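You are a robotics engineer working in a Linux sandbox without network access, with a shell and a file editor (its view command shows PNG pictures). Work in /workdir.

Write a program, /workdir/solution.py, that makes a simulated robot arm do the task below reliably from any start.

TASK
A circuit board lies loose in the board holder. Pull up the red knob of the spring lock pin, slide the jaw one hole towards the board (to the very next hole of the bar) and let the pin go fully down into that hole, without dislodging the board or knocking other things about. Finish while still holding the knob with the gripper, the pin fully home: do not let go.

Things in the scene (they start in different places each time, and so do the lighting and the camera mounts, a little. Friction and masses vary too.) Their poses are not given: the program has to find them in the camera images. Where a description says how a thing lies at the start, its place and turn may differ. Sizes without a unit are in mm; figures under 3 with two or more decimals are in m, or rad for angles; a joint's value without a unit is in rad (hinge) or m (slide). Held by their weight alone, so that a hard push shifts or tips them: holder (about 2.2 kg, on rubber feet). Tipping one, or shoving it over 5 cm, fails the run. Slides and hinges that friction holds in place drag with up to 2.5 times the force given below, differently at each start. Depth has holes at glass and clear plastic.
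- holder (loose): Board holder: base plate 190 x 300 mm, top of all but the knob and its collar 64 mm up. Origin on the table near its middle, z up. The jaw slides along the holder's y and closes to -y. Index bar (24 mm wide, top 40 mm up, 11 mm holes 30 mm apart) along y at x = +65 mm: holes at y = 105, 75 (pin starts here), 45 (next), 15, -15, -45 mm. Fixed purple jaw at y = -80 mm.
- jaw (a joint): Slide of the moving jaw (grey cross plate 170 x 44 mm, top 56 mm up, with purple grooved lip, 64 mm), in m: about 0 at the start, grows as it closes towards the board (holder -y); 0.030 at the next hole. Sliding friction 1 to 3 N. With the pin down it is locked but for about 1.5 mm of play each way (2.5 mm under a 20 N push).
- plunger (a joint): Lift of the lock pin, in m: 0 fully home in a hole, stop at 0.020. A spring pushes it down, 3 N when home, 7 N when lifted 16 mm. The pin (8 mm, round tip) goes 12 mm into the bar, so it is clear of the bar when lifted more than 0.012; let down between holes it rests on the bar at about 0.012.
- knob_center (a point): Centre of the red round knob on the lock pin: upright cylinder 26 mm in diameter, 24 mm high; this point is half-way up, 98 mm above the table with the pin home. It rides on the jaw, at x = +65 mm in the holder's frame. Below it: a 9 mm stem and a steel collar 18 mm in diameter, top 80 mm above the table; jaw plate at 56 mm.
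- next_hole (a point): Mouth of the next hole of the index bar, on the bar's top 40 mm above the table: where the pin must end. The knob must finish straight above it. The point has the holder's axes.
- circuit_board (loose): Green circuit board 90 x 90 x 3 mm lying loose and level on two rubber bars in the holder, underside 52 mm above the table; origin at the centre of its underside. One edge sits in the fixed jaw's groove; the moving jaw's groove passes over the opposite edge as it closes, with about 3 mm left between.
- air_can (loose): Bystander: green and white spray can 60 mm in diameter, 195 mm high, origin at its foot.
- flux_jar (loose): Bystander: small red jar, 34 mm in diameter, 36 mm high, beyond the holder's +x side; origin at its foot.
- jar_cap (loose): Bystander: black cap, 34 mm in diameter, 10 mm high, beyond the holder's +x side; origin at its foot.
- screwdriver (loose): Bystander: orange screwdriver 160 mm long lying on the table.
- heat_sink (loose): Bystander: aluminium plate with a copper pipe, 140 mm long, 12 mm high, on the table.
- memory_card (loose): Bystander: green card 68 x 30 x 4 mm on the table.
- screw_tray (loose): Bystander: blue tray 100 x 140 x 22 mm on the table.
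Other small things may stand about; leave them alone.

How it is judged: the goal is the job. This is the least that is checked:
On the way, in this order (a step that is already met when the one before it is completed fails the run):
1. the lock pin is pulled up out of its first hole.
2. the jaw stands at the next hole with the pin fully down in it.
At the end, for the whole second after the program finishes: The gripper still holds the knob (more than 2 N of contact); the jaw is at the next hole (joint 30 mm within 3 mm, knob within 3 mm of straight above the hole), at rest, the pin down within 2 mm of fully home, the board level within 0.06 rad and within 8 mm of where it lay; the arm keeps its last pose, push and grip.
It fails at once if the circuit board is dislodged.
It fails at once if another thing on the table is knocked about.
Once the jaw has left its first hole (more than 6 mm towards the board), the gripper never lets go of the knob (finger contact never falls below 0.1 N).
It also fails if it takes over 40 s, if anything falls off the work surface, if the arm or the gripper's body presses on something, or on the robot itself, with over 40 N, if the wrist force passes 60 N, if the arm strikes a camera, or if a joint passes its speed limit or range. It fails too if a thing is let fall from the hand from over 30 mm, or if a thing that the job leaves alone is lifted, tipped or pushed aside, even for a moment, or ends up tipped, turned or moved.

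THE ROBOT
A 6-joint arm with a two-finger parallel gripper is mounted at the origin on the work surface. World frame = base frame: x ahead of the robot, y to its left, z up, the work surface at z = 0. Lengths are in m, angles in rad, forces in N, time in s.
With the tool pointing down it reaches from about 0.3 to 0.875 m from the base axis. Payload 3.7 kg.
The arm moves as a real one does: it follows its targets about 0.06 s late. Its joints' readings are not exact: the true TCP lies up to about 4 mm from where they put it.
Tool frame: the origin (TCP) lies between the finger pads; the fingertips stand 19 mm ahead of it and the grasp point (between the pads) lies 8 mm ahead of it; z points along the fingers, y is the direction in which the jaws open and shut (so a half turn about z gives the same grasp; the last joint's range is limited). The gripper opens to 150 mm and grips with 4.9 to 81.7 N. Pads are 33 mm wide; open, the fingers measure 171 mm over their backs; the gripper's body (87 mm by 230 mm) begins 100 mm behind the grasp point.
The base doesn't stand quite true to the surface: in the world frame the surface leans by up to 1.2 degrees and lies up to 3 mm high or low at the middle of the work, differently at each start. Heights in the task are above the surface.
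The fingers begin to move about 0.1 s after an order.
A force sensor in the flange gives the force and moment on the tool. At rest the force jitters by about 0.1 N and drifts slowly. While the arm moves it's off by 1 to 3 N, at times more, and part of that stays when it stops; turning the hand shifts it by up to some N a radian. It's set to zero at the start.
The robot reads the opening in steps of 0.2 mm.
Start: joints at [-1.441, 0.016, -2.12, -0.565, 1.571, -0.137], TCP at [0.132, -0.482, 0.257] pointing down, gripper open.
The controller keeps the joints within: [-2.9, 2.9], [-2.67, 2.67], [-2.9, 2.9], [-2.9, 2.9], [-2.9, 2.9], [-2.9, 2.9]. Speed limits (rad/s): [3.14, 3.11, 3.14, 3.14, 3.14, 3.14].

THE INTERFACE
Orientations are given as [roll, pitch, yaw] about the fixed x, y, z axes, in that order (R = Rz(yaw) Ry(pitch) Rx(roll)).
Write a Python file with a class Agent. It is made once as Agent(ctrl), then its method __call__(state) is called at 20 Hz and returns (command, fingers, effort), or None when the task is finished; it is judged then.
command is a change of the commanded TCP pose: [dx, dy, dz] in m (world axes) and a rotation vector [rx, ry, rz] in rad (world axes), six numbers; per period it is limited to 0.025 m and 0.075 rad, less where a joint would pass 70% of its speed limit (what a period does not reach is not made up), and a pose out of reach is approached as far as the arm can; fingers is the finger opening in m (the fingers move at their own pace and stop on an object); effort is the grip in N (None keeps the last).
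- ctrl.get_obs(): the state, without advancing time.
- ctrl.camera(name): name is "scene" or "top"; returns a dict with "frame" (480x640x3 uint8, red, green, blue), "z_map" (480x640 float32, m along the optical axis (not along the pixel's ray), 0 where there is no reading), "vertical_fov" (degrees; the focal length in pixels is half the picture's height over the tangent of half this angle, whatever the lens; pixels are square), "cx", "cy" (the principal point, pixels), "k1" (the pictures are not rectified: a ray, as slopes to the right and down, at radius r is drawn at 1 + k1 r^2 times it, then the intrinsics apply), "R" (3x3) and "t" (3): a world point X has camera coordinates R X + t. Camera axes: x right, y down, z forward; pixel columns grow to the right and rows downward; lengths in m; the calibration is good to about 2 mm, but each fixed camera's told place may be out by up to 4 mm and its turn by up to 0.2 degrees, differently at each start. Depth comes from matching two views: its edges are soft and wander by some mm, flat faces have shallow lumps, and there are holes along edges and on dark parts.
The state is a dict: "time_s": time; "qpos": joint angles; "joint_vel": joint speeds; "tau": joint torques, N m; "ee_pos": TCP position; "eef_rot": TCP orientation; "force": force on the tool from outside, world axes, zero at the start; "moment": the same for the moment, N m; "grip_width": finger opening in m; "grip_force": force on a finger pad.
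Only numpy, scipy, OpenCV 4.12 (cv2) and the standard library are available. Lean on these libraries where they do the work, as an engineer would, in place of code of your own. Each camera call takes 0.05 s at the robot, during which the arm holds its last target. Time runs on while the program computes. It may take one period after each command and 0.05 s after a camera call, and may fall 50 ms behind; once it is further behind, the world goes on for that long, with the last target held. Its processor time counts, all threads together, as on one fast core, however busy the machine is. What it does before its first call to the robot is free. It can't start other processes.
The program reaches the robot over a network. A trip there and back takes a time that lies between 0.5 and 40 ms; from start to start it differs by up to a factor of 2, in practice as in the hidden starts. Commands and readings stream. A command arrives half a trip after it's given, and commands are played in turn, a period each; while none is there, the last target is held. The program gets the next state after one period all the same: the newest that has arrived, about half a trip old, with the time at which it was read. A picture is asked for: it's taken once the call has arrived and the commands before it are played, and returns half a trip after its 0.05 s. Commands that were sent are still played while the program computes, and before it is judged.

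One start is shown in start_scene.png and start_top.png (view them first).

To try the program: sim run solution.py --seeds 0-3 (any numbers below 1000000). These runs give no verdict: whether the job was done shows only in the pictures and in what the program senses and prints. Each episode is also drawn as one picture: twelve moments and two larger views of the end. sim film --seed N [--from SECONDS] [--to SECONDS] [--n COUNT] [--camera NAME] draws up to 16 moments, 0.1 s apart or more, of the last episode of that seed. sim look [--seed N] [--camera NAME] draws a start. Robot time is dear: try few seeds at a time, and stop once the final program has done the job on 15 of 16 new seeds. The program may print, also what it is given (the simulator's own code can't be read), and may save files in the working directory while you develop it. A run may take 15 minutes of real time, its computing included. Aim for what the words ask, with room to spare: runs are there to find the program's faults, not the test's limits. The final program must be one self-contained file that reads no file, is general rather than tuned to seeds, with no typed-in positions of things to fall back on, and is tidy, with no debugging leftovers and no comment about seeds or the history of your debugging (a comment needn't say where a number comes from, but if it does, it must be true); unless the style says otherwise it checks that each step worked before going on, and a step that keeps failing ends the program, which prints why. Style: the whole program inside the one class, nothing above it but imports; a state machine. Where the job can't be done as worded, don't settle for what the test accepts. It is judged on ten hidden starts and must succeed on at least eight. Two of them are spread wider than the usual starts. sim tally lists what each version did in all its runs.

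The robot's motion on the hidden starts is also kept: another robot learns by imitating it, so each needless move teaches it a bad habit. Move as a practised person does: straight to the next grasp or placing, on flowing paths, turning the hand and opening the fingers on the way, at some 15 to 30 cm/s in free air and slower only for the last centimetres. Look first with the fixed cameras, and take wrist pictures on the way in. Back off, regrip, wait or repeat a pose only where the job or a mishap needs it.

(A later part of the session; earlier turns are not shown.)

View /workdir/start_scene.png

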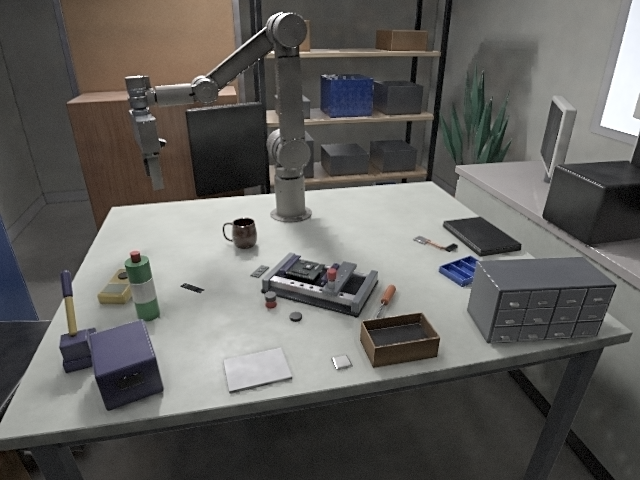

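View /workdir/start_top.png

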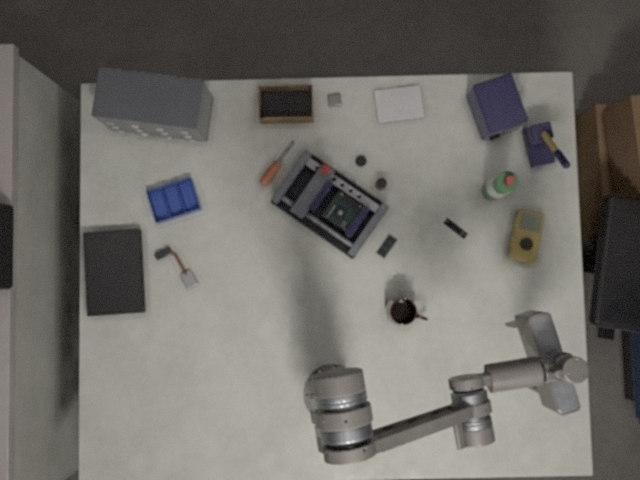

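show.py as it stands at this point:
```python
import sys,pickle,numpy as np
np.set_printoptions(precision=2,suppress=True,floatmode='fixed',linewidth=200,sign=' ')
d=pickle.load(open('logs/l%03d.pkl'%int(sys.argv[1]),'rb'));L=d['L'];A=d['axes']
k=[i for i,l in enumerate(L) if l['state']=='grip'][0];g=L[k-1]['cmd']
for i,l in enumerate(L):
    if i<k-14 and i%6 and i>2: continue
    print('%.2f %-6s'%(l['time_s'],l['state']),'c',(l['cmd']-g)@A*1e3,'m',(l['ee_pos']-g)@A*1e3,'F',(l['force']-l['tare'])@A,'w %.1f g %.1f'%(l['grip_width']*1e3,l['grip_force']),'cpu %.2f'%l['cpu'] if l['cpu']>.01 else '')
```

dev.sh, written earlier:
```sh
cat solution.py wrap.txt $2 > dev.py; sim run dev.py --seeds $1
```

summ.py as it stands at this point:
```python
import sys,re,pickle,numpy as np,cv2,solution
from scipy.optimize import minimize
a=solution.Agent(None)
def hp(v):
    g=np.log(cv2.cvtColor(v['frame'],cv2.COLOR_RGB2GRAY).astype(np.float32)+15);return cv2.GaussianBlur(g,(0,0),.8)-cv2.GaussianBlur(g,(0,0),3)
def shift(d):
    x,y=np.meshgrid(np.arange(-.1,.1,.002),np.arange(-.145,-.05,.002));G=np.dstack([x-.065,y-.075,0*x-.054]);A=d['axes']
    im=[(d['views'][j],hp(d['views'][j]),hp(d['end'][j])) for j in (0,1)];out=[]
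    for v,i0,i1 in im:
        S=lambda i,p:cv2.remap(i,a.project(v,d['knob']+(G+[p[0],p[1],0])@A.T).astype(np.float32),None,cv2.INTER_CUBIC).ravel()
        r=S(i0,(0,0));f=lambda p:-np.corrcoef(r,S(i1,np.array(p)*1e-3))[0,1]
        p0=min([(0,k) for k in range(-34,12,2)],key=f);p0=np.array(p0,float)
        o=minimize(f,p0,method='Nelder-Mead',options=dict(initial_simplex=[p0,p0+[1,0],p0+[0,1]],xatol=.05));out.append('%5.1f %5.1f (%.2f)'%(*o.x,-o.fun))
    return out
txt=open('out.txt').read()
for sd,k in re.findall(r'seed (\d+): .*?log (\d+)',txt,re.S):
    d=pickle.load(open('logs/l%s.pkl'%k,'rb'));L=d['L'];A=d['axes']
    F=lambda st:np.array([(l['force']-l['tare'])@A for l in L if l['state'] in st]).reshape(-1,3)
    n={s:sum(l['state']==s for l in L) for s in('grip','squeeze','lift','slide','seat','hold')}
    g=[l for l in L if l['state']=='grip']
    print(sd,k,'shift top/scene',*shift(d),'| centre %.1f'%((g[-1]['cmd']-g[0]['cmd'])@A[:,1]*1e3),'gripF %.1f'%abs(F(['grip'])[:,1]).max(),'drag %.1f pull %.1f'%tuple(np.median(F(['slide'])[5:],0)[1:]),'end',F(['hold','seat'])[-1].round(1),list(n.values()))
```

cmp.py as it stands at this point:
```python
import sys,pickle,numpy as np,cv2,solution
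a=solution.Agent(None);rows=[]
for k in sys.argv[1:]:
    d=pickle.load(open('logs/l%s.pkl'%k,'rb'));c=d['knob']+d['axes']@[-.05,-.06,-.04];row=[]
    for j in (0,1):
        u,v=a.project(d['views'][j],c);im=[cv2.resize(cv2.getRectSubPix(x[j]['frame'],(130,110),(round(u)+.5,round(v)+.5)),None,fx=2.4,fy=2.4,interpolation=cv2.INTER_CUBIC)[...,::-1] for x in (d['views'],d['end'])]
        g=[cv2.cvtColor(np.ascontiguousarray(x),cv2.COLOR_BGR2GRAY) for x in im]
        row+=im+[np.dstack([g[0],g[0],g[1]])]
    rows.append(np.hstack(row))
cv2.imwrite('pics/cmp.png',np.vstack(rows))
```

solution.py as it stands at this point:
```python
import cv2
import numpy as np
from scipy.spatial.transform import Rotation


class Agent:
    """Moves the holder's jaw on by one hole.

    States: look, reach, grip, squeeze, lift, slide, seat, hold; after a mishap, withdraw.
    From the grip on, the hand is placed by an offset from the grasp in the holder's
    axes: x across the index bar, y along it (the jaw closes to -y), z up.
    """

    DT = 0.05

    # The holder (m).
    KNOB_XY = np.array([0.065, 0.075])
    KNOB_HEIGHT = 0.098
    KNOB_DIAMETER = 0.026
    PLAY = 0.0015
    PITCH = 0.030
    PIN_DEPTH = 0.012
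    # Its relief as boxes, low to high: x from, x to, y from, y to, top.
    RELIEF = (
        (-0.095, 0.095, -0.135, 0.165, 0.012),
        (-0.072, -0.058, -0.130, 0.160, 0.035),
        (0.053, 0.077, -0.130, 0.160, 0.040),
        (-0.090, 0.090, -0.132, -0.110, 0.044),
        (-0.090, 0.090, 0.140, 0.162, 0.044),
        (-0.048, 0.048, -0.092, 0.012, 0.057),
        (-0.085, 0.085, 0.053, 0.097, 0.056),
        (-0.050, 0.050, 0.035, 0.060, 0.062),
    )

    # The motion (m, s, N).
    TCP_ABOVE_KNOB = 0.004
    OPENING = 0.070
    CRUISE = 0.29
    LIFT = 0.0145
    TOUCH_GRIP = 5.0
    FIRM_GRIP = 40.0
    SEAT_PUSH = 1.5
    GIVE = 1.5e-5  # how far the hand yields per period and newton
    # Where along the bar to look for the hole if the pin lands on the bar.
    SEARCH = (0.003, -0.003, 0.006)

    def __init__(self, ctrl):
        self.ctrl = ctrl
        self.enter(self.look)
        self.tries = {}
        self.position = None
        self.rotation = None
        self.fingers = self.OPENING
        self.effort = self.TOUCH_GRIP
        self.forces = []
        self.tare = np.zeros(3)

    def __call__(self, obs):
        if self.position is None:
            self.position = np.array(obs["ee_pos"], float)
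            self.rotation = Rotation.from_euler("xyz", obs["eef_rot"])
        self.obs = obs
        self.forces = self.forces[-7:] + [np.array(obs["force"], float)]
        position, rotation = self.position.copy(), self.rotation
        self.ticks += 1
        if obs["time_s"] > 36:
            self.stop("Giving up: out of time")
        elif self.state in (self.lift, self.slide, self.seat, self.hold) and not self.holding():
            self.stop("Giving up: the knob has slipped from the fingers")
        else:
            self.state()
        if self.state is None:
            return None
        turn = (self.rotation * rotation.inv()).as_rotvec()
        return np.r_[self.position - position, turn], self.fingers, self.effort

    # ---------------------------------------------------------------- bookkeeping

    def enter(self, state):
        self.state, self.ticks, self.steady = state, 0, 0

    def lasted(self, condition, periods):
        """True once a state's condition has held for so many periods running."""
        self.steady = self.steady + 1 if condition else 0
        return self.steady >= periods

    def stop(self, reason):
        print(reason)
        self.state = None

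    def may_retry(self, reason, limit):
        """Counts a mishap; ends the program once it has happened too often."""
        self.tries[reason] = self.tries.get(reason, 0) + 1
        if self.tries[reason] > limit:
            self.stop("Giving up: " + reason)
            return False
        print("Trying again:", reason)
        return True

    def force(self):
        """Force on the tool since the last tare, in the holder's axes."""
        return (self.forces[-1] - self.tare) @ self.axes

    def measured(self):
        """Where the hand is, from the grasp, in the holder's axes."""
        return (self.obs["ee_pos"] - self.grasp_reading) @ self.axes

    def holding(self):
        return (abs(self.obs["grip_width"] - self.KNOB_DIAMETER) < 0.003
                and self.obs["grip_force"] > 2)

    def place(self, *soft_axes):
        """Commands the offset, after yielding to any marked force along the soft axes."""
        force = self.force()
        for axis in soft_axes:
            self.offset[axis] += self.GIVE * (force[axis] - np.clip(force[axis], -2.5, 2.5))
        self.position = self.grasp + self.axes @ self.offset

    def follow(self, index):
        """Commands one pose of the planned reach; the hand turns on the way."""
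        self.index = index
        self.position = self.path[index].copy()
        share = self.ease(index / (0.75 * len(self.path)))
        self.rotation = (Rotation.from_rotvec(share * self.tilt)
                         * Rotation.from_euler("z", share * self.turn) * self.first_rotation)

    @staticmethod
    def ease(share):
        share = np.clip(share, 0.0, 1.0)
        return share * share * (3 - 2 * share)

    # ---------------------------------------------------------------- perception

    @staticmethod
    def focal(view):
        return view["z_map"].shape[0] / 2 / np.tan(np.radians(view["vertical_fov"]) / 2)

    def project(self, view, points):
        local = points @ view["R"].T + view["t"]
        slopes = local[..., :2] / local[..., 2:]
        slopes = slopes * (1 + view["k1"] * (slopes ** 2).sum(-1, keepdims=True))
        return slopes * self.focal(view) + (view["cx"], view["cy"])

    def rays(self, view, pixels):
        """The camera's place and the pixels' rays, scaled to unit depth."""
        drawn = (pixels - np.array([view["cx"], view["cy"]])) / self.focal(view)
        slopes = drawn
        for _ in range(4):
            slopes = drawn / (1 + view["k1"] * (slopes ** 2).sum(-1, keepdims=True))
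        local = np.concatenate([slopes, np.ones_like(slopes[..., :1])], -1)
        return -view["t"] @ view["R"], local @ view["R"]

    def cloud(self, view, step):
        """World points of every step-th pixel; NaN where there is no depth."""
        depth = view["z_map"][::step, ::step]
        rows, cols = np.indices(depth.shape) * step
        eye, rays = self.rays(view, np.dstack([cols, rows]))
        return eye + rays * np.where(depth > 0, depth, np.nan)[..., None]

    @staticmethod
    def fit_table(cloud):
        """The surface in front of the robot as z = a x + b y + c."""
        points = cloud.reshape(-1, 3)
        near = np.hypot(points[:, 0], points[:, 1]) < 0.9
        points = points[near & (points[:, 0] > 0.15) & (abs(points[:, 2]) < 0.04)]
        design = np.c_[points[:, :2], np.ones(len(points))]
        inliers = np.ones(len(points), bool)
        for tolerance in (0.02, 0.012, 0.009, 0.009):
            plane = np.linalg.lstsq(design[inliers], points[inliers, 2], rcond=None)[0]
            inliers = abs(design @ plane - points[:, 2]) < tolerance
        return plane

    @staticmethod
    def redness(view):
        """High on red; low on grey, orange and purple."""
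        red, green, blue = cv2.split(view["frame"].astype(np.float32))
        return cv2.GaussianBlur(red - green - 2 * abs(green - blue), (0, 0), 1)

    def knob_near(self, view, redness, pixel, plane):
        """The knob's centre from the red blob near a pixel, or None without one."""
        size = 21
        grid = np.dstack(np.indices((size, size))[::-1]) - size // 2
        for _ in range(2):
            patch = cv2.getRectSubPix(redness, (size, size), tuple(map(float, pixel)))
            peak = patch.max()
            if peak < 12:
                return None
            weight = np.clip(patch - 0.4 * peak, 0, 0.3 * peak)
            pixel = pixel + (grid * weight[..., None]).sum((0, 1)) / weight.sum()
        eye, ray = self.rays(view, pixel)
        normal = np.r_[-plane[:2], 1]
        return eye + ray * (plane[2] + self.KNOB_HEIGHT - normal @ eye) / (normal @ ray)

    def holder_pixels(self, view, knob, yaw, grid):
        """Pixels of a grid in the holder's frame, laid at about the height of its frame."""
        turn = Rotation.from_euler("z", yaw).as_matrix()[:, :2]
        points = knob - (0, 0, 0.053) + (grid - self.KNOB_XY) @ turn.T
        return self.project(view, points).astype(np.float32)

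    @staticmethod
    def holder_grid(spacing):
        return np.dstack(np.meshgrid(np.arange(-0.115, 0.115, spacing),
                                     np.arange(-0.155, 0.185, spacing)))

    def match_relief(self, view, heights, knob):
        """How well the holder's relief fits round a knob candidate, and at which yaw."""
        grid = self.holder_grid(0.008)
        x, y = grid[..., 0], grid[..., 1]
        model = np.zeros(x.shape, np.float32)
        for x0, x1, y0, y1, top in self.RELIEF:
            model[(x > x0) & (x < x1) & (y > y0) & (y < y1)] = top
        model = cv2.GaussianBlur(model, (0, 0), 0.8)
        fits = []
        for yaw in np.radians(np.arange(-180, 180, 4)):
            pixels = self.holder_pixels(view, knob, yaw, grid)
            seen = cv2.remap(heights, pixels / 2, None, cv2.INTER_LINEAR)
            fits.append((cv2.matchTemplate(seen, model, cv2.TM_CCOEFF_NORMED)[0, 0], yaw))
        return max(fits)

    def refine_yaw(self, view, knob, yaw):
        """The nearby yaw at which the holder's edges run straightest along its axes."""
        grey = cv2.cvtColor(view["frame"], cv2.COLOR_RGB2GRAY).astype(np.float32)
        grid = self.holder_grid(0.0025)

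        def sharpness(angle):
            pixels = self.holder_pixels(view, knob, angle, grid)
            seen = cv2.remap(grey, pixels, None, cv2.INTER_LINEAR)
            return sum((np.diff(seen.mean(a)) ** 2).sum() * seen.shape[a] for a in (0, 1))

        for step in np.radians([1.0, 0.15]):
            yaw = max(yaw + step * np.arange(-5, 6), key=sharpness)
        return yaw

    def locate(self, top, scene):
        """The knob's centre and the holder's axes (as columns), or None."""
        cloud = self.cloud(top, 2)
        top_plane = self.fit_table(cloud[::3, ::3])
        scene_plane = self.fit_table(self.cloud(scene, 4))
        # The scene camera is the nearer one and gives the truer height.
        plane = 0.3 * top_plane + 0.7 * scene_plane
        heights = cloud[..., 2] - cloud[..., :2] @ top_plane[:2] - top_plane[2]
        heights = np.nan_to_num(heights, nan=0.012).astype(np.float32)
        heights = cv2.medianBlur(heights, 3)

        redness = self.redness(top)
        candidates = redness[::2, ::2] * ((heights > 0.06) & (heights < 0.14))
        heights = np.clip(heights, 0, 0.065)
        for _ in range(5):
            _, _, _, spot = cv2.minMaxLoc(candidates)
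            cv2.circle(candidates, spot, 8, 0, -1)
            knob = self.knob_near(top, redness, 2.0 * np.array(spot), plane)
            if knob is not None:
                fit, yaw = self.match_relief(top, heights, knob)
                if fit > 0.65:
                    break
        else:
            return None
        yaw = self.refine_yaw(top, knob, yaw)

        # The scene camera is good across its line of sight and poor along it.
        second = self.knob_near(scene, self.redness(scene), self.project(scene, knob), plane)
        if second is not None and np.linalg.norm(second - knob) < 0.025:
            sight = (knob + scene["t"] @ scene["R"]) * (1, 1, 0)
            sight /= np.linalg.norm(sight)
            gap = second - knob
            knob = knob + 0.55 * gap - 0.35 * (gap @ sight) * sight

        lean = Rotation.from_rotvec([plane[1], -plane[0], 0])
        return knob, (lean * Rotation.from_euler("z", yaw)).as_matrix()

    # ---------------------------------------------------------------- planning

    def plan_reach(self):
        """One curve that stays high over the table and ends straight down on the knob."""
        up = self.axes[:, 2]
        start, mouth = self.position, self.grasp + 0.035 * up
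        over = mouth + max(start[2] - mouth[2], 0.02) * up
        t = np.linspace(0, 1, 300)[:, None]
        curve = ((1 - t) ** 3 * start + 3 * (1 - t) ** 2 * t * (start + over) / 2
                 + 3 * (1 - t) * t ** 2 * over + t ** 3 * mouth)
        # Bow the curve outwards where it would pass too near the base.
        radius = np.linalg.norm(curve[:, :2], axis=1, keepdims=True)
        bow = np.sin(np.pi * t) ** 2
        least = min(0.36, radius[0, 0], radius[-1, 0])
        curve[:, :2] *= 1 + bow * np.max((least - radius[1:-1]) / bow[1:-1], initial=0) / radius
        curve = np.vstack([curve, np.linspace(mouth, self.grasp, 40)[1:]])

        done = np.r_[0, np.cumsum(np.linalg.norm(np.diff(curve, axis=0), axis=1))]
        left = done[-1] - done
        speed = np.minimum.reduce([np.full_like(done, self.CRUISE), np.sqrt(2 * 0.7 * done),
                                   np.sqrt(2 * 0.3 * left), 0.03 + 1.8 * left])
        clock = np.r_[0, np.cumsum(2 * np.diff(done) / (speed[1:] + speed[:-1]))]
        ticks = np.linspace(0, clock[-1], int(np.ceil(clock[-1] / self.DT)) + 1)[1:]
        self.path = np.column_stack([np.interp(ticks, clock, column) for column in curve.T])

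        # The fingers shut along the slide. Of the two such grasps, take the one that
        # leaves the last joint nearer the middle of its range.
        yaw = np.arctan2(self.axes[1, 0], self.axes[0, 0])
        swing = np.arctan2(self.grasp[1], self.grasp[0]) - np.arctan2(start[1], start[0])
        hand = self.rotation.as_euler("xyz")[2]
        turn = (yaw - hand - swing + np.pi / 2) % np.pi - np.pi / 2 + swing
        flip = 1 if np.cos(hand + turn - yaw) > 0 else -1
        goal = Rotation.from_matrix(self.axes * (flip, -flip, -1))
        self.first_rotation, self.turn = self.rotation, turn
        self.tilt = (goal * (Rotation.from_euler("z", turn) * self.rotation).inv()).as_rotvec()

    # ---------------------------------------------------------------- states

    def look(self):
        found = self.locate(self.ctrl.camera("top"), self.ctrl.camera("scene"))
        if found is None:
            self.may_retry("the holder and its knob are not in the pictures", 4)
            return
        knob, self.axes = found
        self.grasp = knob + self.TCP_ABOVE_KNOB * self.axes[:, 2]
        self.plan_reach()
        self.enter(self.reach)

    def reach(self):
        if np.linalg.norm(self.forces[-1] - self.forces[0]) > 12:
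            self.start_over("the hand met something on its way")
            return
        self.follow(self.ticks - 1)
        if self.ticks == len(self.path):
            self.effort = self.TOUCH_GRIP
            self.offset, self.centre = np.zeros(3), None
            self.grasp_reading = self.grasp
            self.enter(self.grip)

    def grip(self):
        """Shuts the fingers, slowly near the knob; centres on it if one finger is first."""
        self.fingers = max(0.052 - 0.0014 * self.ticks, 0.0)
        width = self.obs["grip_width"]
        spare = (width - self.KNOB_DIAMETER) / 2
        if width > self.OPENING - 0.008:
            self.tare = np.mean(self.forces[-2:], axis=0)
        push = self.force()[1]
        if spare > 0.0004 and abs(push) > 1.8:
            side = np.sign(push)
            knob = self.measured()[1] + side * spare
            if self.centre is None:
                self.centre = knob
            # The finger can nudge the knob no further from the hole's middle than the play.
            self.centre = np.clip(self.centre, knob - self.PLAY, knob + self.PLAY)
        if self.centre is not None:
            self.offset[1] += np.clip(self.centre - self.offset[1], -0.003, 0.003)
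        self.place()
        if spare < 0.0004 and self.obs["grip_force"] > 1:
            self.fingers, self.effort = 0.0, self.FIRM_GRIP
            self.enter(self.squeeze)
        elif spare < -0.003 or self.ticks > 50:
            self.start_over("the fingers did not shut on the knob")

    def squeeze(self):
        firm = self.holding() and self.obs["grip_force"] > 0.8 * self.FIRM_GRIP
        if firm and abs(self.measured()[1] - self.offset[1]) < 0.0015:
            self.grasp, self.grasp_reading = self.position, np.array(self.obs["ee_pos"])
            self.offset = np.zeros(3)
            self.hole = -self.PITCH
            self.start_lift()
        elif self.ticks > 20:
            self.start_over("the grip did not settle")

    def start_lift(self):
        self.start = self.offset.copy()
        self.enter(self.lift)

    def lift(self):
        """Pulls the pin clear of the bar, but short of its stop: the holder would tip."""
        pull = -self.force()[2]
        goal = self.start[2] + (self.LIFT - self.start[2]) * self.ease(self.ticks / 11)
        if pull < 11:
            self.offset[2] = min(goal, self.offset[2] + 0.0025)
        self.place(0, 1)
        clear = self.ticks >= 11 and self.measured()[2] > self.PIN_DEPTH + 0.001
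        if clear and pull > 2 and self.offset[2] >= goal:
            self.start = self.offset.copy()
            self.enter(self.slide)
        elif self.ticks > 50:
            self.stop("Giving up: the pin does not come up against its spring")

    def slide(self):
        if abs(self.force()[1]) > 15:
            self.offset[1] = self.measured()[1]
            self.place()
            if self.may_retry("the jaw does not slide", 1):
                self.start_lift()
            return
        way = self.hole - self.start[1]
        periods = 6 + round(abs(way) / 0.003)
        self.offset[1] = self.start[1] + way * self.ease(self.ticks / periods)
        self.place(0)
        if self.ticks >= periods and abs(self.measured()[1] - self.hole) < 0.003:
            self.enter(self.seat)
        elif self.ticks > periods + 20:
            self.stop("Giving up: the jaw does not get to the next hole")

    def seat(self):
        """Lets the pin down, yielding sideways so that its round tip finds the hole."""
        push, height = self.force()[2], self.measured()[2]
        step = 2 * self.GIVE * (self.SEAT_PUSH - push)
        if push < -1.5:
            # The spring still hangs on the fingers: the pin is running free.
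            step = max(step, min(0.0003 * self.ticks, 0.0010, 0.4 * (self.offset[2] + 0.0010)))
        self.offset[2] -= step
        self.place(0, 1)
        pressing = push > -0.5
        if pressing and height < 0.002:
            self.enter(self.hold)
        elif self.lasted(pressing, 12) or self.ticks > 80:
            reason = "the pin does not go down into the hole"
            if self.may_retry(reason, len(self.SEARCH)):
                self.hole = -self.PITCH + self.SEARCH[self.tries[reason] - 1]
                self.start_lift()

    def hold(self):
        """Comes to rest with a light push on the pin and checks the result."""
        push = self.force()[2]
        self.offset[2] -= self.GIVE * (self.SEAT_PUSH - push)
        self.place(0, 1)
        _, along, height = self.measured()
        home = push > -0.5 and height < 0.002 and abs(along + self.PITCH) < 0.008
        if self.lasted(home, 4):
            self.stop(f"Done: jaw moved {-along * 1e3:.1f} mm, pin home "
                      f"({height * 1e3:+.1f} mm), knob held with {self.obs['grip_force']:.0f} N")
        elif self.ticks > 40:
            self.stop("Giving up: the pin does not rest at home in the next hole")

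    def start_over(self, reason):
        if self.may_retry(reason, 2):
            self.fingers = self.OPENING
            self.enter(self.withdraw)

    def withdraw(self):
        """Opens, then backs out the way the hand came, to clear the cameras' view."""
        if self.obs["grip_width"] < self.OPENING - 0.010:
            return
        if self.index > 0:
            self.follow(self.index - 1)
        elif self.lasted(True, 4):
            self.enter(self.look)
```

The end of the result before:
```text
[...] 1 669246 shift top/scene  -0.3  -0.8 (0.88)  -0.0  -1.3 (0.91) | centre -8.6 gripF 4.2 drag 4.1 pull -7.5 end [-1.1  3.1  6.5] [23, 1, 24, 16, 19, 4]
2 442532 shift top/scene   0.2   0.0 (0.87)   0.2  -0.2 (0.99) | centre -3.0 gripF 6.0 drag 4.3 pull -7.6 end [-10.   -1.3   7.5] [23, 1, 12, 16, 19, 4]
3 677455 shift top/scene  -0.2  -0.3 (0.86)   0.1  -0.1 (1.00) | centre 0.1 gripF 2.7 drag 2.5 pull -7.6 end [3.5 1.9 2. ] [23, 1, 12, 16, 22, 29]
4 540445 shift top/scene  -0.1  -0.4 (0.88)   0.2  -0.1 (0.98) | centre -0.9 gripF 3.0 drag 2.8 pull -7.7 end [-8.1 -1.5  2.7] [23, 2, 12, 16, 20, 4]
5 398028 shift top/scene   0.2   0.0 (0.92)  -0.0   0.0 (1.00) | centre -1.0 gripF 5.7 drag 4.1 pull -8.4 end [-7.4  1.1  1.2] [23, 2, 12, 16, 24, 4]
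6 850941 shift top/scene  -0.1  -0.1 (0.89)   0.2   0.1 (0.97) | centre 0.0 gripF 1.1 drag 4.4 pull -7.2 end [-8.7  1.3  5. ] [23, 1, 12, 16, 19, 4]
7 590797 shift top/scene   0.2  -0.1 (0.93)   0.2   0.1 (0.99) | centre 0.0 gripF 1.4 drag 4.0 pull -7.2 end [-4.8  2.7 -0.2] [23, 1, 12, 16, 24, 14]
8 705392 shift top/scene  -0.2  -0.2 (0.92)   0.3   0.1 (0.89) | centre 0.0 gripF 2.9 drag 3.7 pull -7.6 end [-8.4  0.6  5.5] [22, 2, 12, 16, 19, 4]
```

```bash
cd /workdir; python3 show.py 442532 | tail -n 14; echo; python3 show.py 677455 | tail -n 42; echo; python3 show.py 669246 | grep -E 'grip|sque|lift'
```

```text
6.92 seat   c [  0.07 -32.90   5.70] m [  0.09 -33.87   9.24] F [-2.69  2.08 -5.25] w 25.2 g 40.0 
6.97 seat   c [  0.06 -32.90   4.70] m [  0.11 -33.87   8.16] F [-3.06  1.67 -5.36] w 25.2 g 40.0 
7.02 seat   c [  0.05 -32.90   3.70] m [  0.12 -33.85   7.14] F [-3.16  1.22 -4.72] w 25.2 g 40.0 
7.07 seat   c [  0.03 -32.90   2.70] m [  0.12 -33.85   6.12] F [-3.68  0.87 -4.83] w 25.2 g 40.0 
7.12 seat   c [  0.02 -32.90   1.70] m [  0.13 -33.85   5.12] F [-3.53  0.72 -4.45] w 25.2 g 40.0 
7.17 seat   c [  0.00 -32.90   0.70] m [  0.14 -33.85   4.13] F [-3.77  0.49 -4.25] w 25.2 g 40.0 
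7.22 seat   c [ -0.03 -32.90   0.02] m [  0.15 -33.85   3.15] F [-4.37  0.34 -3.97] w 25.2 g 40.0 
7.27 seat   c [ -0.06 -32.90  -0.39] m [  0.16 -33.85   2.17] F [-4.64 -0.48 -3.27] w 25.2 g 40.0 
7.32 seat   c [ -0.09 -32.90  -0.63] m [  0.13 -33.84   1.20] F [-4.80 -0.92 -3.86] w 25.2 g 40.0 
7.37 seat   c [ -0.15 -32.90  -0.63] m [  0.20 -33.83   0.58] F [-6.37 -0.55  1.75] w 25.2 g 40.0 
7.42 hold   c [ -0.29 -32.90  -0.53] m [  0.31 -33.80   0.43] F [-11.63  -1.30   7.82] w 25.2 g 40.0 
7.47 hold   c [ -0.42 -32.90  -0.44] m [  0.31 -33.81   0.46] F [-11.14  -1.36   7.51] w 25.2 g 40.0 
7.52 hold   c [ -0.54 -32.90  -0.36] m [  0.30 -33.81   0.46] F [-10.49  -1.39   7.14] w 25.2 g 40.0 
7.57 hold   c [ -0.65 -32.90  -0.27] m [  0.28 -33.80   0.46] F [-10.05  -1.28   7.48] w 25.2 g 40.0 

6.85 seat   c [ -0.14 -29.88   5.70] m [ -0.16 -30.82   8.99] F [-7.04  2.08 -3.21] w 25.2 g 40.0 
6.90 seat   c [ -0.25 -29.88   5.73] m [ -0.07 -30.84   8.19] F [-9.57  2.81  2.65] w 25.2 g 40.0 
6.95 seat   c [ -0.30 -29.87   4.73] m [ -0.01 -30.70   7.24] F [-5.88  2.71 -2.77] w 25.2 g 40.0 
7.00 seat   c [ -0.32 -29.87   3.73] m [ -0.05 -30.65   6.49] F [-4.31  2.15 -2.45] w 25.2 g 40.0 
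7.05 seat   c [ -0.38 -29.87   3.65] m [ -0.00 -30.64   6.19] F [-6.50  3.00 -1.46] w 25.2 g 40.0 
7.10 seat   c [ -0.44 -29.86   3.56] m [ -0.01 -30.64   5.56] F [-6.50  2.99 -1.31] w 25.2 g 40.0 
7.15 seat   c [ -0.47 -29.86   2.56] m [ -0.05 -30.59   4.82] F [-4.27  2.52 -2.40] w 25.2 g 40.0 
7.20 seat   c [ -0.51 -29.85   1.56] m [ -0.02 -30.59   4.55] F [-5.05  2.78 -1.63] w 25.2 g 40.0 
7.25 seat   c [ -0.57 -29.84   1.48] m [  0.01 -30.60   4.33] F [-6.43  3.15 -1.13] w 25.2 g 40.0 
7.30 seat   c [ -0.63 -29.83   1.40] m [  0.00 -30.59   3.66] F [-6.43  3.15 -1.14] w 25.2 g 40.0 
7.35 seat   c [ -0.66 -29.83   0.44] m [ -0.02 -30.58   2.89] F [-4.82  2.80 -1.57] w 25.2 g 40.0 
7.40 seat   c [ -0.70 -29.82   0.35] m [ -0.02 -30.56   2.56] F [-5.03  2.88 -1.44] w 25.2 g 40.0 
7.45 seat   c [ -0.76 -29.81   0.30] m [  0.01 -30.58   2.36] F [-6.67  3.68 -0.45] w 25.2 g 40.0 
7.50 hold   c [ -0.79 -29.80   0.26] m [ -0.02 -30.55   1.88] F [-4.53  2.74 -1.05] w 25.2 g 40.0 
7.55 hold   c [ -0.82 -29.80   0.22] m [ -0.02 -30.56   1.65] F [-4.62  2.88 -1.26] w 25.2 g 40.0 
7.60 hold   c [ -0.86 -29.79   0.18] m [ -0.03 -30.55   1.60] F [-4.94  2.80 -0.84] w 25.2 g 40.0 
7.65 hold   c [ -0.89 -29.79   0.14] m [ -0.02 -30.55   1.62] F [-4.62  2.63 -1.14] w 25.2 g 40.0 
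7.70 hold   c [ -0.92 -29.79   0.10] m [ -0.02 -30.54   1.62] F [-4.53  2.69 -1.39] w 25.2 g 40.0 
7.75 hold   c [ -0.95 -29.79   0.05] m [ -0.03 -30.54   1.63] F [-4.11  2.69 -1.70] w 25.2 g 40.0 
7.80 hold   c [ -0.97 -29.79  -0.00] m [ -0.04 -30.55   1.64] F [-4.04  2.37 -2.05] w 25.2 g 40.0 
7.85 hold   c [ -0.99 -29.78  -0.05] m [ -0.03 -30.54   1.63] F [-3.77  2.58 -1.46] w 25.2 g 40.0 
7.90 hold   c [ -1.01 -29.78  -0.08] m [ -0.06 -30.55   1.58] F [-3.91  2.74 -0.70] w 25.2 g 40.0 
7.95 hold   c [ -1.02 -29.78  -0.12] m [ -0.06 -30.52   1.53] F [-3.10  2.55 -0.85] w 25.2 g 40.0 
8.00 hold   c [ -1.02 -29.78  -0.15] m [ -0.08 -30.52   1.47] F [-2.14  2.50 -0.91] w 25.2 g 40.0 
8.05 hold   c [ -1.02 -29.78  -0.19] m [ -0.09 -30.50   1.45] F [-1.45  2.19 -0.95] w 25.2 g 40.0 
8.10 hold   c [ -1.02 -29.78  -0.23] m [ -0.11 -30.51   1.37] F [-0.73  2.13 -1.23] w 25.2 g 40.0 
8.15 hold   c [ -1.02 -29.78  -0.27] m [ -0.12 -30.50   1.32] F [-0.23  2.01 -1.14] w 25.2 g 40.0 
8.20 hold   c [ -1.02 -29.78  -0.31] m [ -0.13 -30.50   1.26] F [ 0.41  2.08 -1.18] w 25.2 g 40.0 
8.25 hold   c [ -1.02 -29.78  -0.35] m [ -0.14 -30.50   1.22] F [ 1.08  2.10 -1.38] w 25.2 g 40.0 
8.30 hold   c [ -1.02 -29.78  -0.39] m [ -0.16 -30.48   1.14] F [ 1.52  1.91 -1.06] w 25.2 g 40.0 
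8.35 hold   c [ -1.02 -29.78  -0.44] m [ -0.16 -30.47   1.11] F [ 2.40  1.59 -1.43] w 25.2 g 40.0 
8.40 hold   c [ -1.02 -29.78  -0.48] m [ -0.18 -30.46   1.05] F [ 2.79  1.42 -1.28] w 25.2 g 40.0 
8.45 hold   c [ -1.00 -29.78  -0.52] m [ -0.19 -30.45   1.00] F [ 3.32  1.48 -1.53] w 25.2 g 40.0 
8.50 hold   c [ -0.98 -29.78  -0.57] m [ -0.20 -30.44   0.95] F [ 3.73  1.30 -1.59] w 25.2 g 40.0 
8.55 hold   c [ -0.96 -29.78  -0.62] m [ -0.21 -30.46   0.89] F [ 4.34  1.07 -1.70] w 25.2 g 40.0 
8.60 hold   c [ -0.92 -29.78  -0.66] m [ -0.20 -30.47   0.85] F [ 4.99  1.34 -1.60] w 25.2 g 40.0 
8.65 hold   c [ -0.88 -29.78  -0.71] m [ -0.21 -30.44   0.79] F [ 5.02  1.28 -1.52] w 25.2 g 40.0 
8.70 hold   c [ -0.85 -29.78  -0.75] m [ -0.20 -30.42   0.71] F [ 4.74  1.35 -1.23] w 25.2 g 40.0 
8.75 hold   c [ -0.83 -29.78  -0.77] m [ -0.19 -30.43   0.68] F [ 3.95  1.56  0.15] w 25.2 g 40.0 
8.80 hold   c [ -0.81 -29.78  -0.77] m [ -0.19 -30.43   0.66] F [ 3.65  1.92  1.18] w 25.2 g 40.0 
8.85 hold   c [ -0.79 -29.78  -0.77] m [ -0.18 -30.45   0.65] F [ 3.54  1.56  1.78] w 25.2 g 40.0 
8.90 hold   c [ -0.78 -29.78  -0.76] m [ -0.19 -30.44   0.63] F [ 3.55  1.87  2.03] w 25.2 g 40.0 

4.10 grip   c [ 0.00  0.00  0.00] m [-0.28 -0.24  1.84] F [-0.09 -0.09 -0.38] w 70.1 g 0.0 
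4.15 grip   c [ 0.00  0.00  0.00] m [-0.41 -0.23  0.78] F [ 0.09 -0.29  0.30] w 70.1 g 0.0 
4.20 grip   c [ 0.00  0.00  0.00] m [-0.45 -0.27  0.34] F [-0.14  0.04 -0.05] w 70.1 g 0.0 
4.25 grip   c [ 0.00  0.00  0.00] m [-0.40 -0.31  0.37] F [ 0.06 -0.03  0.09] w 69.2 g 0.0 
4.30 grip   c [ 0.00  0.00  0.00] m [-0.40 -0.33  0.38] F [-0.06  0.19  0.06] w 64.0 g 0.0 
4.35 grip   c [ 0.00  0.00  0.00] m [-0.43 -0.35  0.37] F [-0.02  0.35  0.26] w 56.4 g 0.0 
4.40 grip   c [ 0.00  0.00  0.00] m [-0.42 -0.33  0.37] F [-0.04 -0.02  0.11] w 50.3 g 0.0 
4.45 grip   c [ 0.00  0.00  0.00] m [-0.41 -0.36  0.40] F [-0.14  0.07 -0.05] w 47.3 g 0.0 
4.50 grip   c [ 0.00  0.00  0.00] m [-0.41 -0.35  0.39] F [ 0.21  0.11  0.34] w 45.4 g 0.0 
4.55 grip   c [ 0.00  0.00  0.00] m [-0.41 -0.36  0.39] F [ 0.06  0.12 -0.09] w 43.8 g 0.0 
4.60 grip   c [-0.00 -3.00 -0.00] m [-0.43 -0.42  0.40] F [ 0.59 -2.81 -0.63] w 42.3 g 1.4 
4.65 grip   c [ 0.00 -6.00  0.00] m [-0.48 -0.72  0.46] F [ 1.66 -4.24 -2.06] w 41.0 g 1.7 
4.70 grip   c [-0.00 -8.58 -0.00] m [-0.48 -1.39  0.62] F [-0.47  0.69 -0.87] w 39.5 g 0.0 
4.75 grip   c [-0.00 -8.58 -0.00] m [-0.22 -3.72  1.16] F [ 0.51  0.68  0.40] w 38.2 g 0.0 
4.80 grip   c [-0.00 -8.58 -0.00] m [-0.02 -6.89  1.54] F [ 0.45  0.20  0.32] w 36.7 g 0.0 
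4.85 grip   c [-0.00 -8.58 -0.00] m [ 0.18 -9.27  1.68] F [ 0.50 -0.94  0.30] w 35.4 g 0.0 
4.90 grip   c [-0.00 -8.58 -0.00] m [ 0.20 -9.89  1.61] F [-0.06 -0.18  0.41] w 33.9 g 0.0 
4.95 grip   c [-0.00 -8.58 -0.00] m [ 0.09 -9.84  1.44] F [-0.26 -0.18 -0.01] w 32.5 g 0.0 
5.00 grip   c [-0.00 -8.58 -0.00] m [ 0.04 -9.82  1.39] F [-0.39 -0.03  0.05] w 31.0 g 0.0 
5.05 grip   c [-0.00 -8.58 -0.00] m [-0.01 -9.84  1.34] F [-0.17  0.13  0.07] w 29.7 g 0.0 
5.10 grip   c [-0.00 -8.58 -0.00] m [ 0.03 -9.57  1.26] F [-0.65  3.74  1.61] w 28.4 g 1.6 
5.15 grip   c [-0.00 -8.58 -0.00] m [ 0.07 -9.29  1.21] F [-1.02  3.49  3.00] w 26.9 g 1.6 
5.20 grip   c [-0.00 -8.58 -0.00] m [ 0.06 -9.16  1.18] F [-1.28  1.79  3.14] w 25.8 g 5.0 
5.25 squeeze c [-0.00 -8.58 -0.00] m [ 0.09 -9.15  1.20] F [-0.87  2.31  2.99] w 25.2 g 40.2 
5.30 lift   c [-0.00 -8.58  0.34] m [ 0.07 -9.16  1.19] F [-0.60  2.16  3.29] w 25.2 g 40.0 
5.35 lift   c [-0.00 -8.58  1.26] m [ 0.07 -9.15  1.18] F [-0.49  2.29  3.15] w 25.2 g 40.0 
5.40 lift   c [ 0.00 -8.58  2.65] m [ 0.08 -9.15  1.19] F [-0.03  1.84  3.77] w 25.2 g 40.0 
5.45 lift   c [ 0.02 -8.58  4.36] m [-0.00 -9.11  1.20] F [ 3.69 -0.18  2.74] w 25.2 g 40.0 
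5.50 lift   c [ 0.06 -8.58  6.26] m [-0.33 -8.98  1.43] F [ 5.56 -1.79 -3.75] w 25.2 g 40.0 
5.55 lift   c [ 0.11 -8.58  8.24] m [-0.86 -8.76  2.16] F [ 5.75 -1.88 -4.30] w 25.2 g 40.0 
5.60 lift   c [ 0.15 -8.58 10.14] m [-1.05 -8.65  3.66] F [ 5.27 -1.01 -5.18] w 25.2 g 40.0 
5.65 lift   c [ 0.19 -8.58 11.85] m [-1.06 -8.66  5.58] F [ 4.97 -1.50 -6.05] w 25.2 g 40.0 
5.70 lift   c [ 0.22 -8.58 13.24] m [-1.05 -8.66  7.59] F [ 4.43 -1.50 -6.13] w 25.2 g 40.0 
5.75 lift   c [ 0.26 -8.58 14.16] m [-1.06 -8.64  9.47] F [ 5.03 -0.92 -6.41] w 25.2 g 40.0 
5.80 lift   c [ 0.28 -8.58 14.50] m [-1.06 -8.64 11.22] F [ 3.77 -1.29 -6.76] w 25.2 g 40.0 
5.85 lift   c [ 0.28 -8.58 14.50] m [-1.03 -8.64 12.71] F [ 2.72 -0.60 -7.08] w 25.2 g 40.0 
5.90 lift   c [ 0.28 -8.58 14.50] m [-1.03 -8.65 13.68] F [ 1.76  0.12 -7.17] w 25.2 g 40.0 
5.95 lift   c [ 0.28 -8.58 14.50] m [-1.00 -8.64 14.09] F [ 1.28  0.23 -7.50] w 25.2 g 40.0 
6.00 lift   c [ 0.28 -8.58 14.50] m [-1.01 -8.64 14.11] F [ 0.95 -0.15 -7.44] w 25.2 g 40.0 
6.05 lift   c [ 0.28 -8.58 14.50] m [-1.00 -8.65 14.13] F [ 0.99  0.14 -7.42] w 25.2 g 40.0 
6.10 lift   c [ 0.28 -8.58 14.50] m [-0.98 -8.65 14.14] F [ 0.08  0.44 -7.14] w 25.2 g 40.0 
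6.15 lift   c [ 0.28 -8.58 14.50] m [-0.98 -8.64 14.13] F [-0.48  0.54 -7.41] w 25.2 g 40.0 
6.20 lift   c [ 0.28 -8.58 14.50] m [-0.96 -8.66 14.16] F [-0.94  0.86 -7.28] w 25.2 g 40.0 
6.25 lift   c [ 0.28 -8.58 14.50] m [-0.95 -8.65 14.15] F [-1.57  1.04 -7.31] w 25.2 g 40.0 
6.30 lift   c [ 0.28 -8.58 14.50] m [-0.93 -8.66 14.17] F [-2.19  0.99 -7.51] w 25.2 g 40.0 
6.35 lift   c [ 0.27 -8.58 14.50] m [-0.93 -8.66 14.16] F [-2.90  1.16 -7.71] w 25.2 g 40.0 
6.40 lift   c [ 0.26 -8.58 14.50] m [-0.91 -8.66 14.19] F [-3.37  1.49 -7.35] w 25.2 g 40.0 
6.45 lift   c [ 0.24 -8.58 14.50] m [-0.90 -8.68 14.24] F [-3.90  1.72 -7.56] w 25.2 g 40.0
```

```bash
cd /workdir; cat > reg.py <<'E'
import re,pickle,numpy as np
for sd,k in re.findall(r'seed (\d+): .*?log (\d+)',open('out.txt').read(),re.S):
    d=pickle.load(open('logs/l%s.pkl'%k,'rb'));L=d['L'];A=d['axes']
    y=np.array([l['ee_pos']@A[:,1] for l in L]);v=-np.gradient(y,.05);a=np.gradient(v,.05);F=np.array([(l['force']-l['tare'])@A[:,1] for l in L])
    m=np.array([l['state'] in('slide','seat') for l in L])&(v>.004)
    print(sd,np.linalg.lstsq(np.c_[np.ones(m.sum()),v[m],a[m]],F[m],rcond=None)[0].round(2))
E
python3 reg.py; python3 show.py 677455 | grep -E 'grip|sque' | tail -8
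cat > ed3.py <<'E'
s=open('solution.py').read()
def R(a,b):
    global s
    assert a in s,a
    s=s.replace(a,b)
R('''        if spare > 0.0004 and abs(push) > 1.8:
''','''        touching = self.obs["grip_force"] > 0.3
        if touching and spare > 0.0004 and abs(push) > 0.8:
''')
R('''            side = np.sign(push)
            knob = self.measured()[1] + side * spare
''','''            knob = self.measured()[1] + np.sign(push) * spare
''')
R('''if spare < 0.0004 and self.obs["grip_force"] > 1:''','''if touching and spare < 0.0004:''')
R('''            self.grasp, self.grasp_reading = self.position, np.array(self.obs["ee_pos"])
            self.offset = np.zeros(3)
            self.hole = -self.PITCH
''','''            # From here on, offsets count from where the knob stood.
            origin = self.measured()
            if self.centre is not None:
                origin[1] = self.centre
            self.grasp = self.grasp + self.axes @ origin
            self.offset -= origin
            self.hole = -self.PITCH + self.OVERRUN
''')
R("            self.grasp_reading = self.grasp\n","")
R("self.grasp_reading","self.grasp")
R("self.hole = -self.PITCH + self.SEARCH","self.hole = -self.PITCH + self.OVERRUN + self.SEARCH")
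R("    LIFT = 0.0145\n","    LIFT = 0.0145\n    OVERRUN = 0.0008  # the arm comes to rest about this far past its target\n")
R('''        if push < -1.5:
            # The spring still hangs on the fingers: the pin is running free.
            step = max(step, min(0.0003 * self.ticks, 0.0010, 0.4 * (self.offset[2] + 0.0010)))
''','''        if push < 0:
            # The spring still hangs on the fingers: go on down, slowing for the landing.
            step = np.clip(0.3 * self.offset[2], 0.00012, min(0.0003 * self.ticks, 0.0011))
''')
R("pressing = push > -0.5","pressing = push > -1.0")
R("if pressing and height < 0.002:","if pressing and height < 0.0006 or push > 1 and height < 0.0015:")
R("self.lasted(pressing, 12)","self.lasted(push > 0, 10)")
R("home = push > -0.5 and height < 0.002","home = push > -1.5 and height < 0.0015")
open('solution.py','w').write(s)
E
python3 ed3.py
cat > inj.txt <<'E'
_B=Agent
class Agent(_B):
    def slide(s):
        t=s.ticks
        if t<=20: s.offset[1]=s.start[1]-.008*s.ease(t/20)
        elif t<=55: s.offset[2]-=np.clip(3e-5*(3-s.force()[2]),-1,.0002)
        elif t<=95:
            s.offset[1]-=.00035; s.offset[2]-=2e-5*(3-s.force()[2])
        else: s.stop('probe end')
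        s.place(0)
E
sh dev.sh 1-2 inj.txt > out.txt; for k in $(awk '/ log /{print $2}' out.txt); do python3 show.py $k | grep slide | awk 'NR%5==0';echo; done
```

```text
1 [ 3.28 18.27  0.96]
2 [ 3.43 14.92  0.66]
3 [2.04 7.87 0.89]
4 [2.25 8.98 1.26]
5 [3.71 5.45 1.36]
6 [ 3.81 13.8   1.08]
7 [ 2.45 28.4   0.88]
8 [ 2.56 23.91  0.52]
4.60 grip   c [ 0.00  0.00  0.00] m [-0.18 -0.48  0.47] F [-0.18 -0.21  0.18] w 33.9 g 0.0 
4.65 grip   c [ 0.00  0.00  0.00] m [-0.15 -0.48  0.57] F [-0.21  0.24  0.09] w 32.5 g 0.0 
4.70 grip   c [ 0.00  0.00  0.00] m [-0.13 -0.50  0.63] F [-0.27  0.43  0.39] w 31.0 g 0.0 
4.75 grip   c [ 0.00  0.00  0.00] m [-0.13 -0.50  0.65] F [-0.14  0.01  0.08] w 29.7 g 0.0 
4.80 grip   c [ 0.00  0.00  0.00] m [-0.11 -0.50  0.68] F [-0.42  0.10 -0.16] w 28.2 g 0.0 
4.85 grip   c [-0.00  0.12 -0.00] m [-0.09 -0.33  0.66] F [-0.93  2.15 -0.11] w 26.9 g 0.8 
4.90 grip   c [-0.00  0.12 -0.00] m [-0.09 -0.28  0.67] F [-1.74  2.68  0.69] w 25.8 g 5.0 
4.95 squeeze c [-0.00  0.12 -0.00] m [-0.09 -0.30  0.65] F [-1.80  2.71  0.89] w 25.2 g 40.2 
6.15 slide  c [ 0.28 -9.83 15.70] m [-0.99 -8.64 15.34] F [-1.35  1.40 -7.76] w 25.2 g 40.0 
6.40 slide  c [  0.25 -12.58  15.70] m [ -0.27 -10.34  16.30] F [-2.75  4.11 -7.43] w 25.2 g 40.0 
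6.65 slide  c [  0.25 -15.33  15.70] m [ -0.03 -14.14  16.52] F [-2.06  3.60 -7.61] w 25.2 g 40.0 
6.90 slide  c [  0.24 -16.58  15.70] m [ -0.05 -16.58  16.42] F [-2.29  3.69 -7.75] w 25.2 g 40.0 
7.15 slide  c [  0.24 -16.58  14.70] m [ -0.06 -16.96  15.97] F [-0.62  2.70 -7.10] w 25.2 g 40.0 
7.40 slide  c [  0.19 -16.58  13.70] m [  0.13 -17.26  15.11] F [-3.20  2.66 -6.93] w 25.2 g 40.0 
7.65 slide  c [  0.17 -16.58  12.70] m [  0.11 -17.27  14.21] F [-2.41  2.16 -6.67] w 25.2 g 40.0 
7.90 slide  c [  0.17 -16.58  11.70] m [  0.09 -17.27  13.23] F [-1.75  1.88 -5.78] w 25.2 g 40.0 
8.15 slide  c [  0.04 -16.58  11.12] m [  0.18 -17.31  12.68] F [-5.71  3.78  1.68] w 25.2 g 40.0 
8.40 slide  c [ -0.18 -16.58  10.92] m [  0.17 -17.30  12.66] F [-5.07  3.28  1.64] w 25.2 g 40.0 
8.65 slide  c [ -0.36 -16.58  10.72] m [  0.17 -17.31  12.64] F [-5.03  3.91  2.16] w 25.2 g 40.0 
8.90 slide  c [ -0.52 -18.33  10.75] m [  0.13 -17.51  12.54] F [-3.90  5.91  4.79] w 25.2 g 40.0 
9.15 slide  c [ -0.59 -20.08  10.84] m [  0.33 -18.39  12.62] F [-1.65  7.38  2.20] w 25.2 g 40.0 
9.40 slide  c [ -0.59 -21.83  10.68] m [  0.68 -20.09  12.69] F [-0.69  8.16  0.91] w 25.2 g 40.0 
9.65 slide  c [ -0.59 -23.58  10.52] m [  0.89 -21.84  12.68] F [-0.27  8.04  1.59] w 25.2 g 40.0 
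9.90 slide  c [ -0.59 -25.33  10.43] m [  1.03 -23.55  12.67] F [-0.38  8.62  1.68] w 25.2 g 40.0 
10.15 slide  c [ -0.59 -27.08  10.32] m [  1.14 -25.32  12.66] F [-0.01  8.55  2.57] w 25.2 g 40.0 
10.40 slide  c [ -0.59 -28.83  10.26] m [  1.21 -27.06  12.65] F [ 0.36  8.65  2.37] w 25.2 g 40.0 
10.65 slide  c [ -0.59 -30.58  10.23] m [  1.24 -28.82  12.65] F [ 0.42  8.80  2.55] w 25.2 g 40.0 

5.87 slide  c [ 0.10 -4.11 15.12] m [ 0.04 -3.35 15.98] F [ 2.73  3.31 -8.00] w 25.2 g 40.0 
6.12 slide  c [ 0.10 -6.86 15.12] m [ 0.09 -5.41 15.68] F [ 0.41  3.94 -7.93] w 25.2 g 40.0 
6.37 slide  c [ 0.10 -9.61 15.12] m [ 0.07 -8.67 15.20] F [ 1.84  4.06 -7.85] w 25.2 g 40.0 
6.62 slide  c [  0.10 -10.86  15.12] m [  0.06 -10.97  15.46] F [ 0.68  3.44 -8.00] w 25.2 g 40.0 
6.87 slide  c [  0.10 -10.86  14.12] m [  0.09 -11.38  15.61] F [-0.36  3.57 -7.72] w 25.2 g 40.0 
7.12 slide  c [  0.10 -10.86  13.12] m [  0.11 -11.39  14.67] F [-1.47  3.61 -7.36] w 25.2 g 40.0 
7.37 slide  c [  0.08 -10.86  12.12] m [  0.14 -11.41  13.34] F [-2.73  3.90 -6.81] w 25.2 g 40.0 
7.62 slide  c [  0.04 -10.86  11.12] m [  0.18 -11.41  12.34] F [-4.11  3.35 -4.66] w 25.2 g 40.0 
7.87 slide  c [ -0.30 -10.86  10.58] m [  0.24 -11.41  11.91] F [-8.26  3.30  1.30] w 25.2 g 40.0 
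8.12 slide  c [ -0.65 -10.86  10.30] m [  0.22 -11.42  11.95] F [-6.59  3.57  0.88] w 25.2 g 40.0 
8.37 slide  c [ -0.92 -10.86  10.03] m [  0.21 -11.41  11.91] F [-6.43  3.55  2.00] w 25.2 g 40.0 
8.62 slide  c [ -1.14 -12.61   9.91] m [  0.19 -11.51  11.92] F [-4.89  4.34  1.80] w 25.2 g 40.0 
8.87 slide  c [ -1.29 -14.36   9.89] m [  0.17 -11.99  11.85] F [-4.31  8.43  3.65] w 25.2 g 40.0 
9.12 slide  c [ -1.44 -16.11  10.06] m [  0.19 -13.19  11.73] F [-5.16  8.84  6.59] w 25.2 g 40.0 
9.37 slide  c [ -1.52 -17.86  10.14] m [  0.12 -15.13  11.84] F [-3.00  9.64  3.23] w 25.2 g 40.0 
9.62 slide  c [ -1.56 -19.61  10.16] m [  0.13 -16.82  11.87] F [-2.79  9.88  2.81] w 25.2 g 40.0 
9.87 slide  c [ -1.57 -21.36  10.16] m [  0.13 -18.76  11.87] F [-2.79  8.10  2.96] w 25.2 g 40.0 
10.12 slide  c [ -1.58 -23.11  10.14] m [  0.11 -20.53  11.84] F [-2.50  8.26  2.61] w 25.2 g 40.0 
10.37 slide  c [ -1.59 -24.86  10.12] m [  0.12 -22.22  11.86] F [-2.87  9.50  3.09] w 25.2 g 40.0
```

```bash
cd /workdir; cat > ed4.py <<'E'
s=open('solution.py').read()
def R(a,b):
    global s
    assert a in s,a
    s=s.replace(a,b)
R('''    # ---------------------------------------------------------------- planning
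''','''    def holder_shift(self):
        """How far the holder has moved along its y since the first look, or None if unclear."""
        spacing, margin = 0.001, 40
        x, y = np.meshgrid(np.arange(-0.1, 0.1, 0.002), np.arange(-0.185, -0.010, spacing))
        yaw = np.arctan2(self.axes[1, 0], self.axes[0, 0])
        strips = []
        for view in (self.first_view, self.ctrl.camera("scene")):
            grey = np.log(cv2.cvtColor(view["frame"], cv2.COLOR_RGB2GRAY).astype(np.float32) + 15)
            detail = cv2.GaussianBlur(grey, (0, 0), 0.8) - cv2.GaussianBlur(grey, (0, 0), 3)
            pixels = self.holder_pixels(view, self.knob, yaw, np.dstack([x, y]))
            strips.append(cv2.remap(detail, pixels, None, cv2.INTER_CUBIC))
        fits = cv2.matchTemplate(strips[1], strips[0][margin:-margin], cv2.TM_CCOEFF_NORMED)
        return (fits.argmax() - margin) * spacing if fits.max() > 0.5 else None

    # ---------------------------------------------------------------- planning
''')
R('''        found = self.locate(self.ctrl.camera("top"), self.ctrl.camera("scene"))
''','''        self.first_view = self.ctrl.camera("scene")
        found = self.locate(self.ctrl.camera("top"), self.first_view)
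''')
R('''        knob, self.axes = found
        self.grasp = knob +''','''        self.knob, self.axes = found
        self.grasp = self.knob +''')
R('''    # Where along the bar to look for the hole if the pin lands on the bar.
    SEARCH = (0.003, -0.003, 0.006)
''','')
R("        self.tries = {}\n","        self.tries = {}\n        self.misses = []\n")
a=s.index("    def slide(self):");b=s.index("    def seat(self):")
s=s[:a]+'''    def slide(self):
        """Slides the jaw, more slowly when it drags: the pull has lightened the holder."""
        drag = abs(self.force()[1])
        if drag > 15:
            self.offset[1] = self.measured()[1]
            self.place()
            if self.may_retry("the jaw does not slide", 1):
                self.start_lift()
            return
        way = self.hole - self.start[1]
        periods = 6 + abs(way) / 0.0019
        self.progress += np.interp(drag, (4.0, 5.0), (1.0, 0.5)) / periods
        self.offset[1] = self.start[1] + way * self.ease(self.progress)
        self.place(0)
        if self.progress >= 0.95 and abs(self.measured()[1] - self.hole) < 0.003:
            self.offset[1] = self.hole
            self.enter(self.seat)
        elif self.ticks > 2 * periods + 20:
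            self.stop("Giving up: the jaw does not get to the next hole")

'''+s[b:]
R('''            self.start = self.offset.copy()
            self.enter(self.slide)''','''            self.start, self.progress = self.offset.copy(), 0.0
            self.enter(self.slide)''')
a=s.index('''            reason = "the pin does not go down''');b=s.index("    def start_over")
s=s[:a]+'''            self.aim_again()

    def aim_again(self):
        """After a landing on the bar, picks an untried spot where the hole should be."""
        if self.may_retry("the pin does not go down into the hole", 3):
            self.misses.append(self.hole)
            expected = (self.holder_shift() or 0.0) - self.PITCH + self.OVERRUN
            for aside in (0.0, -0.003, 0.003, 0.006):
                self.hole = expected + aside
                if np.abs(np.array(self.misses) - self.hole).min() > self.PLAY:
                    break
            self.start_lift()

    def hold(self):
        """Comes to rest with a light push on the pin."""
        push = self.force()[2]
        self.offset[2] -= self.GIVE * (self.SEAT_PUSH - push)
        self.place(0, 1)
        if self.lasted(push > -1.5 and self.measured()[2] < 0.0015, 3):
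            self.enter(self.check)
        elif self.ticks > 40:
            self.stop("Giving up: the pin does not rest at home")

    def check(self):
        """The hand's travel is the jaw's only as far as the holder has stayed put."""
        shift = self.holder_shift()
        _, along, height = self.measured()
        travel = (shift or 0.0) - along
        report = (f"jaw moved {travel * 1e3:.1f} mm, pin {height * 1e3:+.1f} mm from home, "
                  f"knob held with {self.obs['grip_force']:.0f} N, holder "
                  + ("not seen clearly" if shift is None else f"shifted {abs(shift) * 1e3:.0f} mm"))
        if abs(travel - self.PITCH) < self.PITCH / 3:
            self.stop("Done: " + report)
        else:
            self.stop("Failed, the pin is in the wrong hole: " + report)

'''+s[b:]
R("seat, hold; after a mishap, withdraw.","seat, hold, check; and withdraw,\n    after a missed grasp.")
open('solution.py','w').write(s)
E
python3 ed4.py
cat > inj.txt <<'E'
_B=Agent
class Agent(_B):
    def locate(s,a,b):
        k,A=super().locate(a,b)
        first=not hasattr(s,'case')
        if first: s.case={.5338:'short',.5451:'miss',.5476:'offx',.574:'yaw'}[min((.5338,.5451,.5476,.574),key=lambda v:abs(v-k[0]))]; print(s.case,k)
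        if first and s.case=='miss': k=k+A@[.036,0,0]
        if s.case=='offx': k=k+A@[.008,-.009,.005]
        if s.case=='yaw': k=k+A@[-.008,.006,-.006]; A=A@Rotation.from_euler('z',1.5,degrees=True).as_matrix()
        return k,A
    def squeeze(s):
        super().squeeze()
        if s.case=='short': s.hole=-.022
E
sh dev.sh 1-4 inj.txt > out.txt; grep -vE 'drawn|printed|log' out.txt; python3 summ.py
```

```text
seed 1: ran (12.21 s)
  peaks (forces smoothed over 0.04 s; joint_speed as a share of its limit): {'wrist_N': 13.73, 'joint_speed': 0.25}
    short [0.53360533 0.14899188 0.0949092 ]
    Trying again: the pin does not go down into the hole
    Done: jaw moved 31.1 mm, pin +0.1 mm from home, knob held with 40 N, holder shifted 1 mm
seed 2: ran (10.66 s)
  peaks (forces smoothed over 0.04 s; joint_speed as a share of its limit): {'wrist_N': 9.18, 'joint_speed': 0.23}
    offx [0.54755496 0.048302   0.10114765]
    Done: jaw moved 30.0 mm, pin +0.1 mm from home, knob held with 40 N, holder shifted 0 mm
seed 3: ran (19.49 s)
  peaks (forces smoothed over 0.04 s; joint_speed as a share of its limit): {'wrist_N': 8.24, 'joint_speed': 0.23}
    miss [0.54510796 0.03138549 0.09667906]
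    Trying again: the fingers did not shut on the knob
    Done: jaw moved 30.0 mm, pin -0.1 mm from home, knob held with 40 N, holder shifted 0 mm
seed 4: ran (10.11 s)
  peaks (forces smoothed over 0.04 s; joint_speed as a share of its limit): {'wrist_N': 9.13, 'joint_speed': 0.23}
    yaw [0.5739859  0.06671844 0.10250397]
    Done: jaw moved 29.6 mm, pin -0.1 mm from home, knob held with 40 N, holder shifted 0 mm
4 run
1 529131 shift top/scene  -0.7  -0.9 (0.89)  -0.1  -1.3 (0.90) | centre -8.6 gripF 4.3 drag 3.8 pull -7.6 end [-3.5 -0.9  2.5] [23, 1, 24, 30, 48, 3]
2 109002 shift top/scene  -0.0   0.1 (0.92)  -0.1  -0.3 (0.98) | centre 5.5 gripF 5.2 drag 4.1 pull -7.9 end [-6.5  2.2  1.5] [23, 2, 13, 22, 42, 3]
3 395092 shift top/scene  -0.1  -0.1 (0.88)   0.0  -0.0 (1.00) | centre 0.3 gripF 2.6 drag 2.5 pull -7.7 end [-4.3  1.5  3.1] [50, 1, 11, 21, 33, 3]
4 492251 shift top/scene   0.2  -0.5 (0.91)   0.3  -0.2 (0.98) | centre -7.3 gripF 4.5 drag 2.6 pull -7.7 end [-6.4  0.5  2.8] [23, 2, 12, 21, 30, 3]
```

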